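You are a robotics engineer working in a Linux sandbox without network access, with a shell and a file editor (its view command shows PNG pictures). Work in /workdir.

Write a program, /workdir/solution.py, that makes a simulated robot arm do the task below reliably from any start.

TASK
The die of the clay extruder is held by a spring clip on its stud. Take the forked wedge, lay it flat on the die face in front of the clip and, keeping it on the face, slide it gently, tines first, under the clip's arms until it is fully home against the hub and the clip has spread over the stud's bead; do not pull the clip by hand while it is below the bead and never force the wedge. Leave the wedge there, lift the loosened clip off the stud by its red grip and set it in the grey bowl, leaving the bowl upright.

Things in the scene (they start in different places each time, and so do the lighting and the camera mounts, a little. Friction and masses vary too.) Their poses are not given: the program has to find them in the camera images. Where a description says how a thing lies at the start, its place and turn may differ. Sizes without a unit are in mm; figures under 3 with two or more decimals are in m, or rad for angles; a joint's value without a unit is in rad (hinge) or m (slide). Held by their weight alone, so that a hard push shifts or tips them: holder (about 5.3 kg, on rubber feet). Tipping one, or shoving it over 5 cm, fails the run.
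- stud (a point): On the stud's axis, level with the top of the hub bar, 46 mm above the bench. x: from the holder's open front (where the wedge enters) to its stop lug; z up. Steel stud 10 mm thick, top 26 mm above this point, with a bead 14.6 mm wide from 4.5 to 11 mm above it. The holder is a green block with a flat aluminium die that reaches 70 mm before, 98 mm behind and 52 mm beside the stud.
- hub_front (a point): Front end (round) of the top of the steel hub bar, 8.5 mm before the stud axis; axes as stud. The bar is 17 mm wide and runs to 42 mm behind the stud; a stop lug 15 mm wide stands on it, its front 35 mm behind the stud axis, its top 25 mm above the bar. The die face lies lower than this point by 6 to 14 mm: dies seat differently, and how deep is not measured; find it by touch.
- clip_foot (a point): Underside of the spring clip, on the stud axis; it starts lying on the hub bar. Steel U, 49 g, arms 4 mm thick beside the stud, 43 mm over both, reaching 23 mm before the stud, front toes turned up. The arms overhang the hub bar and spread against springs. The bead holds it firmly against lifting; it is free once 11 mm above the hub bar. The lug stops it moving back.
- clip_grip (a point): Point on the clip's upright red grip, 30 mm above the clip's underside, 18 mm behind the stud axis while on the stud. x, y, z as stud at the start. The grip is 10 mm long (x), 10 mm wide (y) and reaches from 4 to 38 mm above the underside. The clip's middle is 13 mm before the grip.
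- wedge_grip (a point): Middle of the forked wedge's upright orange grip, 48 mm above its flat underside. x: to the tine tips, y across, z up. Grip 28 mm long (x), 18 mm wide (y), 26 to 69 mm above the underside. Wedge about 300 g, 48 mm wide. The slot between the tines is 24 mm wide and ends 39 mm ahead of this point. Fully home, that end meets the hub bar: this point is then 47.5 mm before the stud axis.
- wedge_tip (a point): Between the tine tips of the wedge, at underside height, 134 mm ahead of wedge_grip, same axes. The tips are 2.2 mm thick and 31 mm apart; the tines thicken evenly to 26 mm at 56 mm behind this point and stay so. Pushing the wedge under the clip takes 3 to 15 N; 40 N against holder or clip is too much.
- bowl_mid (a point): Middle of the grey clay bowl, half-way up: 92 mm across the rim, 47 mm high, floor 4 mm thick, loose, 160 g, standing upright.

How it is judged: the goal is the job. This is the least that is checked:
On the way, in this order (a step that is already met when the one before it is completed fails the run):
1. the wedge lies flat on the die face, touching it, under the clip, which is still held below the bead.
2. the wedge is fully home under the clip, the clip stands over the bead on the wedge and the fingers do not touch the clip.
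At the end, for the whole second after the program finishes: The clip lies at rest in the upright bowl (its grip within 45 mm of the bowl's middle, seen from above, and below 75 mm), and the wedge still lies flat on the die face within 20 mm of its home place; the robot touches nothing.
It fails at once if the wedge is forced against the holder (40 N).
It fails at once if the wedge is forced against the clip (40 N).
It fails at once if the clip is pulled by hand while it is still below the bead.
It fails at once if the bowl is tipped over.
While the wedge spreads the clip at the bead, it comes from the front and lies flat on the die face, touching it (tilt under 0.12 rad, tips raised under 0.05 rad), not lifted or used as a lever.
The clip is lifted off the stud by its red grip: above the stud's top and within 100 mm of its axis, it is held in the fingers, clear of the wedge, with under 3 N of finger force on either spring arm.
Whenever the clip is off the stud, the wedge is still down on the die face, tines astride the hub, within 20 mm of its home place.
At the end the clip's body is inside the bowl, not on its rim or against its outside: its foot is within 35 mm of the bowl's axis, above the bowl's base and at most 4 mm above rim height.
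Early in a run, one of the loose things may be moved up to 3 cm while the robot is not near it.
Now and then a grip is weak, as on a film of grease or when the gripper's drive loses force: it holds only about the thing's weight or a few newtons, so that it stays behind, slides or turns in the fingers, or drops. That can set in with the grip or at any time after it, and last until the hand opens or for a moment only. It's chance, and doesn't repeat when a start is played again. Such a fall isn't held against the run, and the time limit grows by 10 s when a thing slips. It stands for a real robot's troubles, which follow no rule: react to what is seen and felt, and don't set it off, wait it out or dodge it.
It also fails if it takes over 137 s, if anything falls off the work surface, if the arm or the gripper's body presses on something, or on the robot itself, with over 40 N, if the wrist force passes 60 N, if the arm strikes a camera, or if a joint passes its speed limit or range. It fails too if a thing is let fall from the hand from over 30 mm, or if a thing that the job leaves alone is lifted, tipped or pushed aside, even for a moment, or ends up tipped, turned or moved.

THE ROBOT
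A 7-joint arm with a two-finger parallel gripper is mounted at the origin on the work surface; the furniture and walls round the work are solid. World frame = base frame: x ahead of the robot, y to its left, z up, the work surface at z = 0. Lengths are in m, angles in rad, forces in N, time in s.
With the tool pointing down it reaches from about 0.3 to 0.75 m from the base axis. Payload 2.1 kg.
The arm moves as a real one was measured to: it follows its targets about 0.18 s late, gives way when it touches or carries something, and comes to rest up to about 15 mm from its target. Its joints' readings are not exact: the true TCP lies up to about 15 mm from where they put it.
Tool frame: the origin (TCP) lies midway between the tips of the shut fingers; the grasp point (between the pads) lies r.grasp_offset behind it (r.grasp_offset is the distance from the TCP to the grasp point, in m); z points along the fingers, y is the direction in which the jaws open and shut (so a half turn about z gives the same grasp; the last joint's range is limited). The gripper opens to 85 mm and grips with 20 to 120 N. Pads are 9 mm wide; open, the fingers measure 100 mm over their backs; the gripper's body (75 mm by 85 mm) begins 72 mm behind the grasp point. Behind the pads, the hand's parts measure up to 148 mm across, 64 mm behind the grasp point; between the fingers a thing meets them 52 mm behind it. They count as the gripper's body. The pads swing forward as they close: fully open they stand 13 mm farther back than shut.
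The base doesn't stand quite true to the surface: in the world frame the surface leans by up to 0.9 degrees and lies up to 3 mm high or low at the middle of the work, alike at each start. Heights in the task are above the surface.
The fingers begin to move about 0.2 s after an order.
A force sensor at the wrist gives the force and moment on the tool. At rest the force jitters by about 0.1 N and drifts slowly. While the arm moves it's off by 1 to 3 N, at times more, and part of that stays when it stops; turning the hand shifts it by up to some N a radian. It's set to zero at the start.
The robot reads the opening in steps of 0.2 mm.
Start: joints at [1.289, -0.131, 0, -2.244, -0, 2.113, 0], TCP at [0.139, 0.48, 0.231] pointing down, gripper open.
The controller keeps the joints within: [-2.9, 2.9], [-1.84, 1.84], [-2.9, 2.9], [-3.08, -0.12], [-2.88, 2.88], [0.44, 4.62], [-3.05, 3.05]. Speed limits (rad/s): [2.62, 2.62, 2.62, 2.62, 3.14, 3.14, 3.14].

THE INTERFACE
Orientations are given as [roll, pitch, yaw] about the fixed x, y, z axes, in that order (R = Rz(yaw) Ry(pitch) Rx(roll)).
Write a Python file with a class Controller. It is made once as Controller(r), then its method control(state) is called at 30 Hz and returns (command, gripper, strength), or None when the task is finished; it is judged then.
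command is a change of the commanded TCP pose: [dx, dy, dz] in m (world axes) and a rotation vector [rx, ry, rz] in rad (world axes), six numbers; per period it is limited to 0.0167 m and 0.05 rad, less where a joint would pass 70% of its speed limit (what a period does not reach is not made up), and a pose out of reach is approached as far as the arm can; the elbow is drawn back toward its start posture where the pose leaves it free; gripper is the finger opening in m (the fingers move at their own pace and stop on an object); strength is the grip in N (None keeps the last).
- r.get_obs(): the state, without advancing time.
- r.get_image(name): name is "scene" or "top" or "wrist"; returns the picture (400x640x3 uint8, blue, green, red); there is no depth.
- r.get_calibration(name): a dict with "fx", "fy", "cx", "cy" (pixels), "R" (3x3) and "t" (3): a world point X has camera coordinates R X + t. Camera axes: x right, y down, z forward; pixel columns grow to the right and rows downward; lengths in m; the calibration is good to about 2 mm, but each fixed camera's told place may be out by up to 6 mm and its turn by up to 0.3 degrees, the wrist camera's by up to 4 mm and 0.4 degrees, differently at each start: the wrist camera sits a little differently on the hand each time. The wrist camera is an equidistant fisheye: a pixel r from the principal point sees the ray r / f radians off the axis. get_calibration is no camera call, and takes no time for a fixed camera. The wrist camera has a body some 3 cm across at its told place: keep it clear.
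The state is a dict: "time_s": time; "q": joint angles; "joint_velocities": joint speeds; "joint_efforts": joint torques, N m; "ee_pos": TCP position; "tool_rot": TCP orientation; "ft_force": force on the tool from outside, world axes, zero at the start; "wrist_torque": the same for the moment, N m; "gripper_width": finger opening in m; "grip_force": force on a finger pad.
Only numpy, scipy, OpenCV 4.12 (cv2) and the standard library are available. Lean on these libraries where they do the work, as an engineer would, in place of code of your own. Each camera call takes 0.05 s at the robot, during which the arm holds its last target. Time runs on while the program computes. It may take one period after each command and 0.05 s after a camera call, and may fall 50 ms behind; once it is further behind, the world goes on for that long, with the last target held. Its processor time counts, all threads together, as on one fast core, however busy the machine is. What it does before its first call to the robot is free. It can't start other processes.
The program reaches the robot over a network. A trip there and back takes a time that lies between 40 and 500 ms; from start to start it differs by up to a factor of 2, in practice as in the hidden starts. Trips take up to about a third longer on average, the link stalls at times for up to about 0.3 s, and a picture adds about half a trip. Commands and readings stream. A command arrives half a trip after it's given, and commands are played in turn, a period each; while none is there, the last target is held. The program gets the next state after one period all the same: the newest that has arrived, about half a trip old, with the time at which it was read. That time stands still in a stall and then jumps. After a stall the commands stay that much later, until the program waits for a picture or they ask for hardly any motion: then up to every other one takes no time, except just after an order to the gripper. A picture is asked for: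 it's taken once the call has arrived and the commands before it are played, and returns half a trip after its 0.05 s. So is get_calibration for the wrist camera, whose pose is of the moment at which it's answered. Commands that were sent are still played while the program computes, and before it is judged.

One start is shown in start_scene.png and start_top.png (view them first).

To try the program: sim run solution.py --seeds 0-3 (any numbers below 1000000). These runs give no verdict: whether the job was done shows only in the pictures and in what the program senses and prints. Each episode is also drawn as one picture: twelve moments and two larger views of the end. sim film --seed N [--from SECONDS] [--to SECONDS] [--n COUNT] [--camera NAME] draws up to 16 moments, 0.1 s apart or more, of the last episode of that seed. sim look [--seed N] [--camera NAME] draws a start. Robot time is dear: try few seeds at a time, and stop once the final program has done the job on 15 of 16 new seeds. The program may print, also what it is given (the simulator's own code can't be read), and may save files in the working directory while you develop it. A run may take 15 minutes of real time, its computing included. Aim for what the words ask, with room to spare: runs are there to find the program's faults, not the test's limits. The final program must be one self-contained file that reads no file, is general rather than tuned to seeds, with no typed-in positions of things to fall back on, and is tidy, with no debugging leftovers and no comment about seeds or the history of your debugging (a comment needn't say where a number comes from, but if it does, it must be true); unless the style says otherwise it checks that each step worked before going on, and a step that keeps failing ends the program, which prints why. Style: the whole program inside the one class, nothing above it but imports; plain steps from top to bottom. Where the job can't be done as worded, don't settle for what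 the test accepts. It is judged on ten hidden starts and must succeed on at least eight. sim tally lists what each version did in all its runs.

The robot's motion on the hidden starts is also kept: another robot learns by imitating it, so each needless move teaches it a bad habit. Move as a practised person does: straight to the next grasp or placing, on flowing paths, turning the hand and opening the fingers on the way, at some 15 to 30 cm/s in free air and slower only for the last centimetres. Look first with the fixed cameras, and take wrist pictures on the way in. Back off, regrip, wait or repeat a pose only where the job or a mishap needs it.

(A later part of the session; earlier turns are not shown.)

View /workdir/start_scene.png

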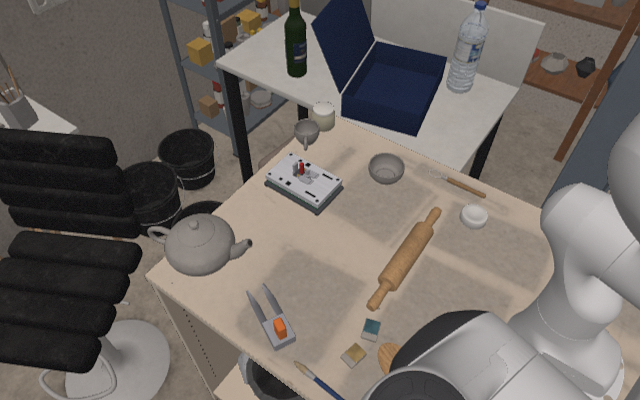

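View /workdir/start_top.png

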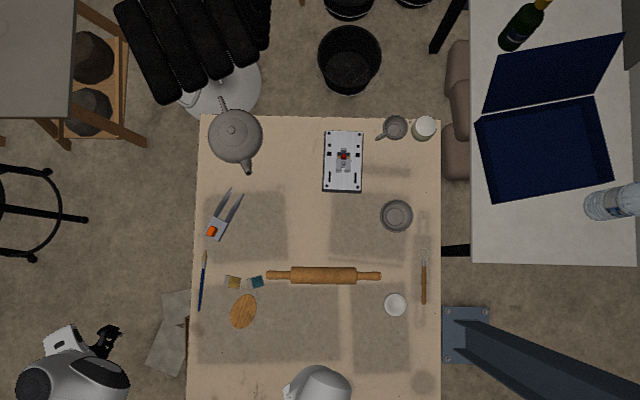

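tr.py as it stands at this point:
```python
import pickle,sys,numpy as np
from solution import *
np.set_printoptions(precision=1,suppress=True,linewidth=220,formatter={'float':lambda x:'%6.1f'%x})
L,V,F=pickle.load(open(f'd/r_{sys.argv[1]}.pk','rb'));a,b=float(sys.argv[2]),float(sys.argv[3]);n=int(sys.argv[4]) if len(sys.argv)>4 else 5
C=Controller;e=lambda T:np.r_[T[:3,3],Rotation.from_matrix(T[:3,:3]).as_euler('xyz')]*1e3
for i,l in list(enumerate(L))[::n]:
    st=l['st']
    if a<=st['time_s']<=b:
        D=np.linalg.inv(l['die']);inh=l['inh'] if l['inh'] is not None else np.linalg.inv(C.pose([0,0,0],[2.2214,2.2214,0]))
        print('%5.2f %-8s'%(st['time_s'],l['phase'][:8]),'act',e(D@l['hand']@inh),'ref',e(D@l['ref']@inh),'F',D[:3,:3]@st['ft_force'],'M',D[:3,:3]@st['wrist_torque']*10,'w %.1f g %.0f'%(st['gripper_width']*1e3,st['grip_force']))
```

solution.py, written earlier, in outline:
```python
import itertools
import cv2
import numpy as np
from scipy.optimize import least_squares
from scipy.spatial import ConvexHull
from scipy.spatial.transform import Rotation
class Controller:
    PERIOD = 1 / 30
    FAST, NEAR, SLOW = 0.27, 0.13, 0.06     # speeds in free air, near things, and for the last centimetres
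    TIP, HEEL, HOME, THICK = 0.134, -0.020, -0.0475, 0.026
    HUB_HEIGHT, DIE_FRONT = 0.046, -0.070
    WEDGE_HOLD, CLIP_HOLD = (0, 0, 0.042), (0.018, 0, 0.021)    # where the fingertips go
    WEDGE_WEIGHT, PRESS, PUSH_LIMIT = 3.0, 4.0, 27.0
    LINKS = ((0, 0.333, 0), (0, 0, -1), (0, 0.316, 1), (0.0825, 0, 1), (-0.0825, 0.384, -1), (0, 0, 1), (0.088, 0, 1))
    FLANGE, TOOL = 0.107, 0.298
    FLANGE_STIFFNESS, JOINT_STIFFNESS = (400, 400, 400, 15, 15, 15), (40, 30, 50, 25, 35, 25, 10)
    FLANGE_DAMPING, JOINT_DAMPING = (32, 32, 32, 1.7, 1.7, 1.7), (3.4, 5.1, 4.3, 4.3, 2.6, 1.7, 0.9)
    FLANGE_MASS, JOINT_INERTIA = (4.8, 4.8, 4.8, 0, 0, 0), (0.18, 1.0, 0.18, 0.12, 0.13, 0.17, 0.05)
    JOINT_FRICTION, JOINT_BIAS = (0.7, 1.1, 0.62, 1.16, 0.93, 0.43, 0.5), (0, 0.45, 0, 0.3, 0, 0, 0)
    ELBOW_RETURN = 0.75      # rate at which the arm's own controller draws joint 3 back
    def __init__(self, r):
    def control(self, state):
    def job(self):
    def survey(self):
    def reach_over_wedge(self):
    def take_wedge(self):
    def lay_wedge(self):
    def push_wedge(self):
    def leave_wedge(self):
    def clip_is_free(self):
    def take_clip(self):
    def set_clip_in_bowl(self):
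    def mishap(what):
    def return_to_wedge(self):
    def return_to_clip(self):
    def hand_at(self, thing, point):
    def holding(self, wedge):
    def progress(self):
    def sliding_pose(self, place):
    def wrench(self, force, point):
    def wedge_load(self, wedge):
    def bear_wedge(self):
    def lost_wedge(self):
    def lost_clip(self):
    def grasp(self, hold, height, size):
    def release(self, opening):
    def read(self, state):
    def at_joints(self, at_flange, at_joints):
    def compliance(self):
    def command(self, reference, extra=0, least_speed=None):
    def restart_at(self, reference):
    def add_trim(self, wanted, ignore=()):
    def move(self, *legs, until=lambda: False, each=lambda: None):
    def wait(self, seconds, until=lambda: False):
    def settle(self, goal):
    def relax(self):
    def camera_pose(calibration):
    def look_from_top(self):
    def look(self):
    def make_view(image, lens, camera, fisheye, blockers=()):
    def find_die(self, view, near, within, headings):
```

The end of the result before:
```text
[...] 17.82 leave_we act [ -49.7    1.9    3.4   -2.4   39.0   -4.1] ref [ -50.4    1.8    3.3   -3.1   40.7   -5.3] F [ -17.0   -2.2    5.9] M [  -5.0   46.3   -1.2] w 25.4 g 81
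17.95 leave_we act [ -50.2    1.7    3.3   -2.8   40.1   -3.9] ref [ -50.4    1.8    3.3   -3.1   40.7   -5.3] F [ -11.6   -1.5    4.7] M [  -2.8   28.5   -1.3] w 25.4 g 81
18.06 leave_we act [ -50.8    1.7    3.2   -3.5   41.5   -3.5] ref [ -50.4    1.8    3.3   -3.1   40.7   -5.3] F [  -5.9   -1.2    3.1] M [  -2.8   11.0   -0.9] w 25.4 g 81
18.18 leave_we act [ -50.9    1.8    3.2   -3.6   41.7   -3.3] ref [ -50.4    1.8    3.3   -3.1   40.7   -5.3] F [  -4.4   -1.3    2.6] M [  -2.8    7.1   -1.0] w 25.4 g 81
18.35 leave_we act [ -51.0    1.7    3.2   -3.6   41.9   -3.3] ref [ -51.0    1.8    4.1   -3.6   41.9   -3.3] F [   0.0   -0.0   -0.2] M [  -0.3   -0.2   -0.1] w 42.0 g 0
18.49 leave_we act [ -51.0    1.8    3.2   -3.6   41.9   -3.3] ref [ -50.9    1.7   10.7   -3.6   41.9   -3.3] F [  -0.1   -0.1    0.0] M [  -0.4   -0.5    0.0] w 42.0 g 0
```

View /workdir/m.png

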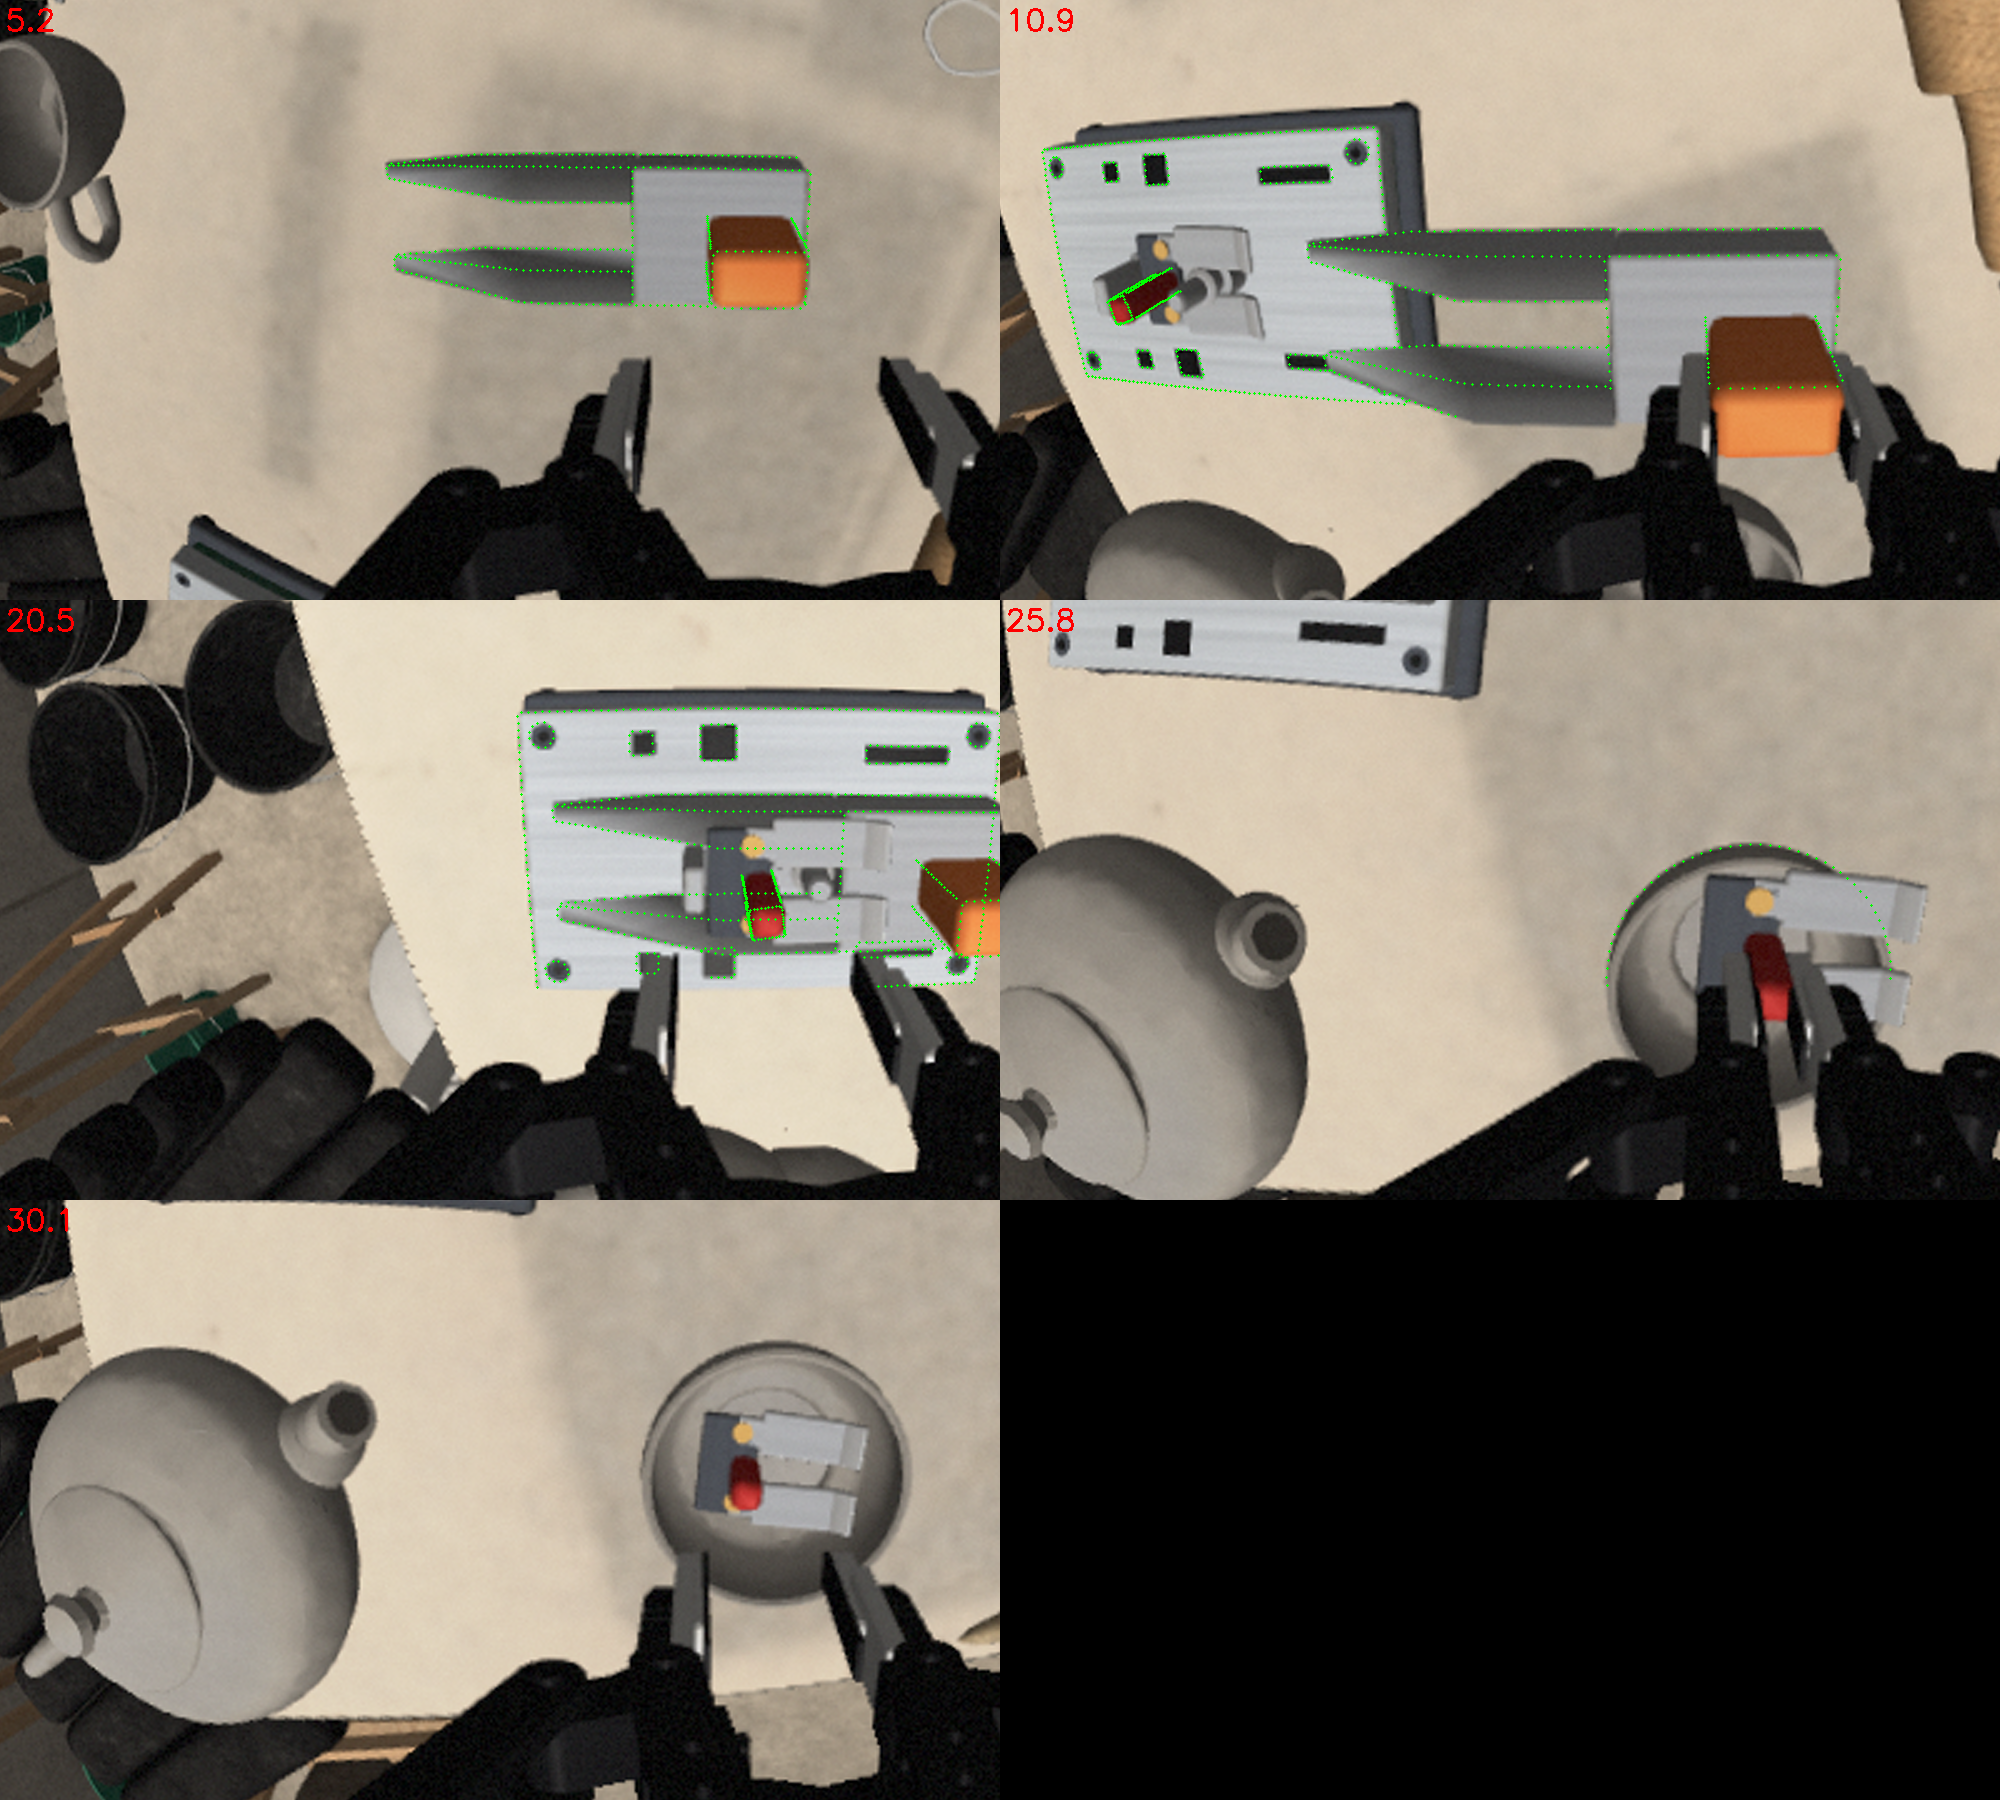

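```bash
cd /workdir; cat > t13.py <<'E'
import pickle,numpy as np,cv2
from solution import Controller as C
c=C(None);out=[]
for id in('515_74','604_80'):
  L,V,F=pickle.load(open(f'd/r_{id}.pk','rb'))
  for f in F:
    if f[1]=='die' and f[0]>0:
        v=V[f[0]];h=.026 if f[0]>3 else {'515_74':.0084,'604_80':.0113}[id]
        xs,ys=np.meshgrid(np.arange(-35,45,.1),np.arange(-30,30,.1));P=c.apply(f[2],np.stack([xs,ys,0*xs+h*1e3+4],-1)/1e3)
        im=cv2.remap(v['image'],c.project(v,P).astype('f4'),None,cv2.INTER_CUBIC)
        im[::100,::4]=im[::4,50::100]=(0,255,0);out.append(im)
cv2.imwrite('m.png',np.vstack([np.hstack(out[:2]),np.hstack(out[2:])]))
E
python3 t13.py; python3 tr.py 515_74 17 27 5 | cut -c1-15,63-200 | sed 's/ref.*\] F/F/' | head -0;  python3 - <<'E'
import pickle,numpy as np
np.set_printoptions(precision=1,suppress=True)
L,V,F=pickle.load(open('/workdir/d/r_515_74.pk','rb'))
for l in L:
    if l['st']['time_s']>17 and round(l['st']['time_s']*30)%4==0 or np.linalg.norm(l['st']['ft_force'])>16: print('%.2f'%l['st']['time_s'],l['phase'],l['hand'][:3,3]*1e3,l['st']['ft_force'],round(l['st']['gripper_width']*1e3,1),round(l['st']['grip_force']))
E
```

View /workdir/m.png

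```text
14.54 leave_wedge [484.   51.7  87.6] [-15.2  -3.4   4.5] 25.4 81
14.57 leave_wedge [484.   51.7  87.6] [-15.6  -3.5   4.5] 25.4 81
14.61 leave_wedge [484.   51.7  87.6] [-15.7  -3.4   4.6] 25.4 81
14.64 leave_wedge [484.   51.7  87.6] [-15.6  -3.1   4.5] 25.4 81
14.68 leave_wedge [484.   51.6  87.6] [-15.2  -3.1   4.4] 25.4 81
17.20 take_clip [544.   69.2 131.1] [ 0.1  0.1 -0.1] 28.0 0
17.21 take_clip [544.   69.2 131.1] [-0.   0.3 -0. ] 28.0 0
17.33 take_clip [544.   69.2 131.1] [-0.1  0.2 -0.2] 28.0 0
17.47 take_clip [544.   69.2 131.1] [ 0.   0.2 -0. ] 28.0 0
17.59 take_clip [544.   69.2 131.1] [0.1 0.3 0. ] 28.0 0
17.61 take_clip [544.   69.2 131.1] [-0.1  0.3  0. ] 28.0 0
17.73 take_clip [543.9  69.3 130.3] [0.2 0.7 0.6] 28.0 0
17.86 take_clip [544.1  69.1 123.9] [0.9 0.4 1. ] 28.0 0
17.99 take_clip [543.8  68.7 111.9] [0.3 0.3 0.1] 28.0 0
18.12 take_clip [543.7  68.6 100.1] [0.3 0.2 0.1] 28.0 0
18.25 settle [543.8  68.4  92. ] [ 0.5  0.2 -0. ] 28.0 0
18.28 take_clip [543.9  68.4  90.5] [ 0.3  0.4 -0.1] 28.0 0
18.39 take_clip [544.1  68.4  88.1] [ 0.4  0.2 -0.4] 28.0 0
18.52 take_clip [544.3  68.5  88. ] [0.1 0.3 0.4] 28.0 0
18.54 take_clip [544.3  68.4  88. ] [0.3 0.3 0.4] 28.0 0
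18.66 take_clip [544.3  68.4  88. ] [0.1 0.2 0. ] 28.0 0
18.81 take_clip [544.3  68.4  88. ] [ 0.3  0.2 -0.1] 27.6 0
19.05 set_clip_in_bowl [544.5  68.7  88.5] [ 0.3  0.4 -0.6] 6.1 81
19.08 set_clip_in_bowl [544.5  68.7  88.5] [ 0.4  0.1 -0.1] 6.1 81
19.46 set_clip_in_bowl [544.5  68.7  88.5] [ 0.5  0.2 -0.4] 6.1 81
19.60 set_clip_in_bowl [544.2  68.7  90. ] [ 0.2  0.1 -0.7] 6.1 81
19.73 set_clip_in_bowl [543.7  68.7  95.6] [ 0.   0.  -0.9] 6.1 81
19.74 set_clip_in_bowl [543.7  68.7  96.1] [ 0.  -0.1 -0.8] 6.1 81
19.86 set_clip_in_bowl [543.7  68.9 103.9] [ 0.2  0.1 -1. ] 6.1 81
19.99 set_clip_in_bowl [543.8  69.1 115.8] [-0.1  0.  -1.1] 6.1 81
20.12 set_clip_in_bowl [544.   68.9 131.7] [-0.1  1.1 -0.3] 6.1 81
20.25 set_clip_in_bowl [541.2  63.8 146.2] [1.1 2.  0.1] 6.1 81
20.39 set_clip_in_bowl [532.1  41.8 155. ] [1.  1.3 0.6] 6.1 81
20.52 set_clip_in_bowl [515.7   7.5 155.1] [ 0.5  0.8 -0.3] 6.1 81
20.55 set_clip_in_bowl [512.3   0.7 154.9] [ 0.1  0.  -0.3] 6.1 81
20.65 set_clip_in_bowl [499.1 -24.9 153.6] [ 0.  -0.  -0.4] 6.1 81
20.68 set_clip_in_bowl [494.9 -32.9 152.8] [-0.2 -0.3  0.7] 6.1 81
20.92 set_clip_in_bowl [468.  -79.6 133. ] [-0.  -0.6 -0.7] 6.1 81
20.95 set_clip_in_bowl [464.  -85.5 128.7] [ 0.2 -0.3 -0.9] 6.1 81
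21.06 set_clip_in_bowl [ 451.7 -103.8  115.2] [-0.5 -0.5 -0.8] 6.1 81
21.07 set_clip_in_bowl [ 443.3 -121.6   96.1] [-0.5 -0.6 -0.7] 6.1 81
21.74 set_clip_in_bowl [ 443.2 -121.9   96.2] [ 0.   0.2 -0.3] 6.1 81
21.88 set_clip_in_bowl [ 443.2 -122.2   96.1] [ 0.3  0.2 -0.3] 6.1 81
22.01 set_clip_in_bowl [ 443.2 -122.1   96.2] [ 0.3  0.2 -0.5] 6.1 81
22.15 set_clip_in_bowl [ 443.5 -122.1   94.8] [-0.1  0.7  0. ] 6.1 81
22.27 set_clip_in_bowl [ 447.2 -125.6   89.2] [0.4 0.5 0.4] 6.1 81
22.41 set_clip_in_bowl [ 453.2 -132.4   78.3] [ 0.3 -0.  -0.5] 6.1 81
22.52 set_clip_in_bowl [ 456.8 -136.7   67. ] [ 0.5 -0.4  0.1] 6.1 81
22.65 set_clip_in_bowl [ 457.8 -137.7   53.5] [ 0.1 -0.9  0.5] 6.1 81
22.71 set_clip_in_bowl [ 458.5 -137.8   47.7] [-3.2  0.4 20. ] 6.1 84
22.74 set_clip_in_bowl [ 459.6 -138.    46.8] [-2.8  0.2 16. ] 6.1 83
22.81 set_clip_in_bowl [ 460.8 -138.    46.9] [-3.2  0.9 15.4] 6.1 83
22.95 set_clip_in_bowl [ 462.1 -138.1   47.1] [-2.8  1.  15. ] 6.1 83
23.00 set_clip_in_bowl [ 462.4 -138.2   47.1] [-3.3  0.8 15.8] 6.1 83
23.07 set_clip_in_bowl [ 462.7 -138.3   47.1] [-3.5  1.3 17. ] 6.1 83
23.11 set_clip_in_bowl [ 463.  -138.3   47. ] [-4.   1.2 18.5] 6.1 83
23.14 set_clip_in_bowl [ 463.3 -138.3   46.9] [-4.   1.2 19.5] 6.1 84
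23.15 set_clip_in_bowl [ 463.3 -138.3   46.9] [-4.3  1.  19.7] 6.1 84
23.18 set_clip_in_bowl [ 463.6 -138.4   46.9] [-4.1  1.1 20.3] 6.1 84
23.24 set_clip_in_bowl [ 464.2 -138.5   46.8] [-4.3  1.1 21.6] 6.1 84
23.26 set_clip_in_bowl [ 464.3 -138.5   46.8] [-4.3  1.3 21.9] 6.1 84
23.29 relax [ 464.7 -138.5   46.8] [-4.5  1.2 22.9] 6.1 84
23.32 relax [ 464.9 -138.6   46.8] [-4.9  1.2 23. ] 6.1 84
23.36 relax [ 465.2 -138.6   46.8] [-4.7  1.4 22.7] 6.1 84
23.41 relax [ 465.7 -138.7   46.7] [-4.8  1.3 23.7] 6.1 84
23.44 relax [ 465.9 -138.7   46.7] [-4.7  1.4 23.4] 6.1 84
23.48 relax [ 466.1 -138.8   46.7] [-4.6  1.5 23.4] 6.1 84
23.51 relax [ 466.2 -138.8   46.7] [-4.6  1.7 23.5] 6.1 84
23.54 relax [ 466.3 -138.9   46.7] [-4.6  2.  23.5] 6.1 84
23.57 relax [ 466.3 -138.9   46.7] [-4.4  1.9 23.4] 6.1 84
23.61 relax [ 466.3 -138.9   46.7] [-4.5  2.  23.1] 6.1 84
23.63 set_clip_in_bowl [ 466.4 -138.9   46.7] [-4.6  1.9 23.2] 6.1 84
23.68 set_clip_in_bowl [ 466.3 -138.9   46.7] [-4.7  1.9 23.4] 6.1 84
23.71 set_clip_in_bowl [ 466.3 -138.9   46.7] [-4.4  1.9 23.3] 6.1 84
23.73 set_clip_in_bowl [ 466.3 -138.9   46.7] [-4.7  2.  23.1] 6.1 84
23.74 set_clip_in_bowl [ 466.3 -138.9   46.7] [-4.4  2.2 23.1] 6.1 84
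23.77 set_clip_in_bowl [ 466.3 -139.    46.7] [-3.   2.8 22.1] 6.1 84
23.85 set_clip_in_bowl [ 466.4 -139.    46.9] [-1.9  2.  18.2] 6.1 84
23.88 set_clip_in_bowl [ 466.4 -139.    46.9] [-1.9  2.1 16.4] 6.1 83
24.01 set_clip_in_bowl [ 466.9 -139.1   47.8] [-1.8  1.1  8.7] 6.1 82
24.13 set_clip_in_bowl [ 467.3 -139.1   48.7] [-1.2  0.2  4.4] 6.1 82
24.27 set_clip_in_bowl [ 467.3 -138.8   48.8] [0.3 0.1 0.4] 20.8 0
24.54 set_clip_in_bowl [ 467.5 -138.    48.7] [ 0.2  0.2 -0.2] 28.0 0
24.65 set_clip_in_bowl [ 467.5 -138.    48.7] [ 0.1  0.4 -0.1] 28.0 0
24.68 set_clip_in_bowl [ 467.5 -137.9   48.7] [ 0.1  0.3 -0.2] 28.0 0
24.81 set_clip_in_bowl [ 467.6 -137.8   48.9] [ 0.4  0.3 -0.5] 28.0 0
24.93 set_clip_in_bowl [ 467.6 -137.    53.7] [ 0.4  0.3 -1.1] 28.0 0
25.07 set_clip_in_bowl [ 467.8 -136.2   67.9] [ 0.4  0.1 -0.3] 28.0 0
25.21 set_clip_in_bowl [ 468.4 -136.    88. ] [0.3 0.2 0.3] 28.0 0
25.32 set_clip_in_bowl [ 468.5 -136.1  103.6] [0.5 0.2 0.5] 28.0 0
```

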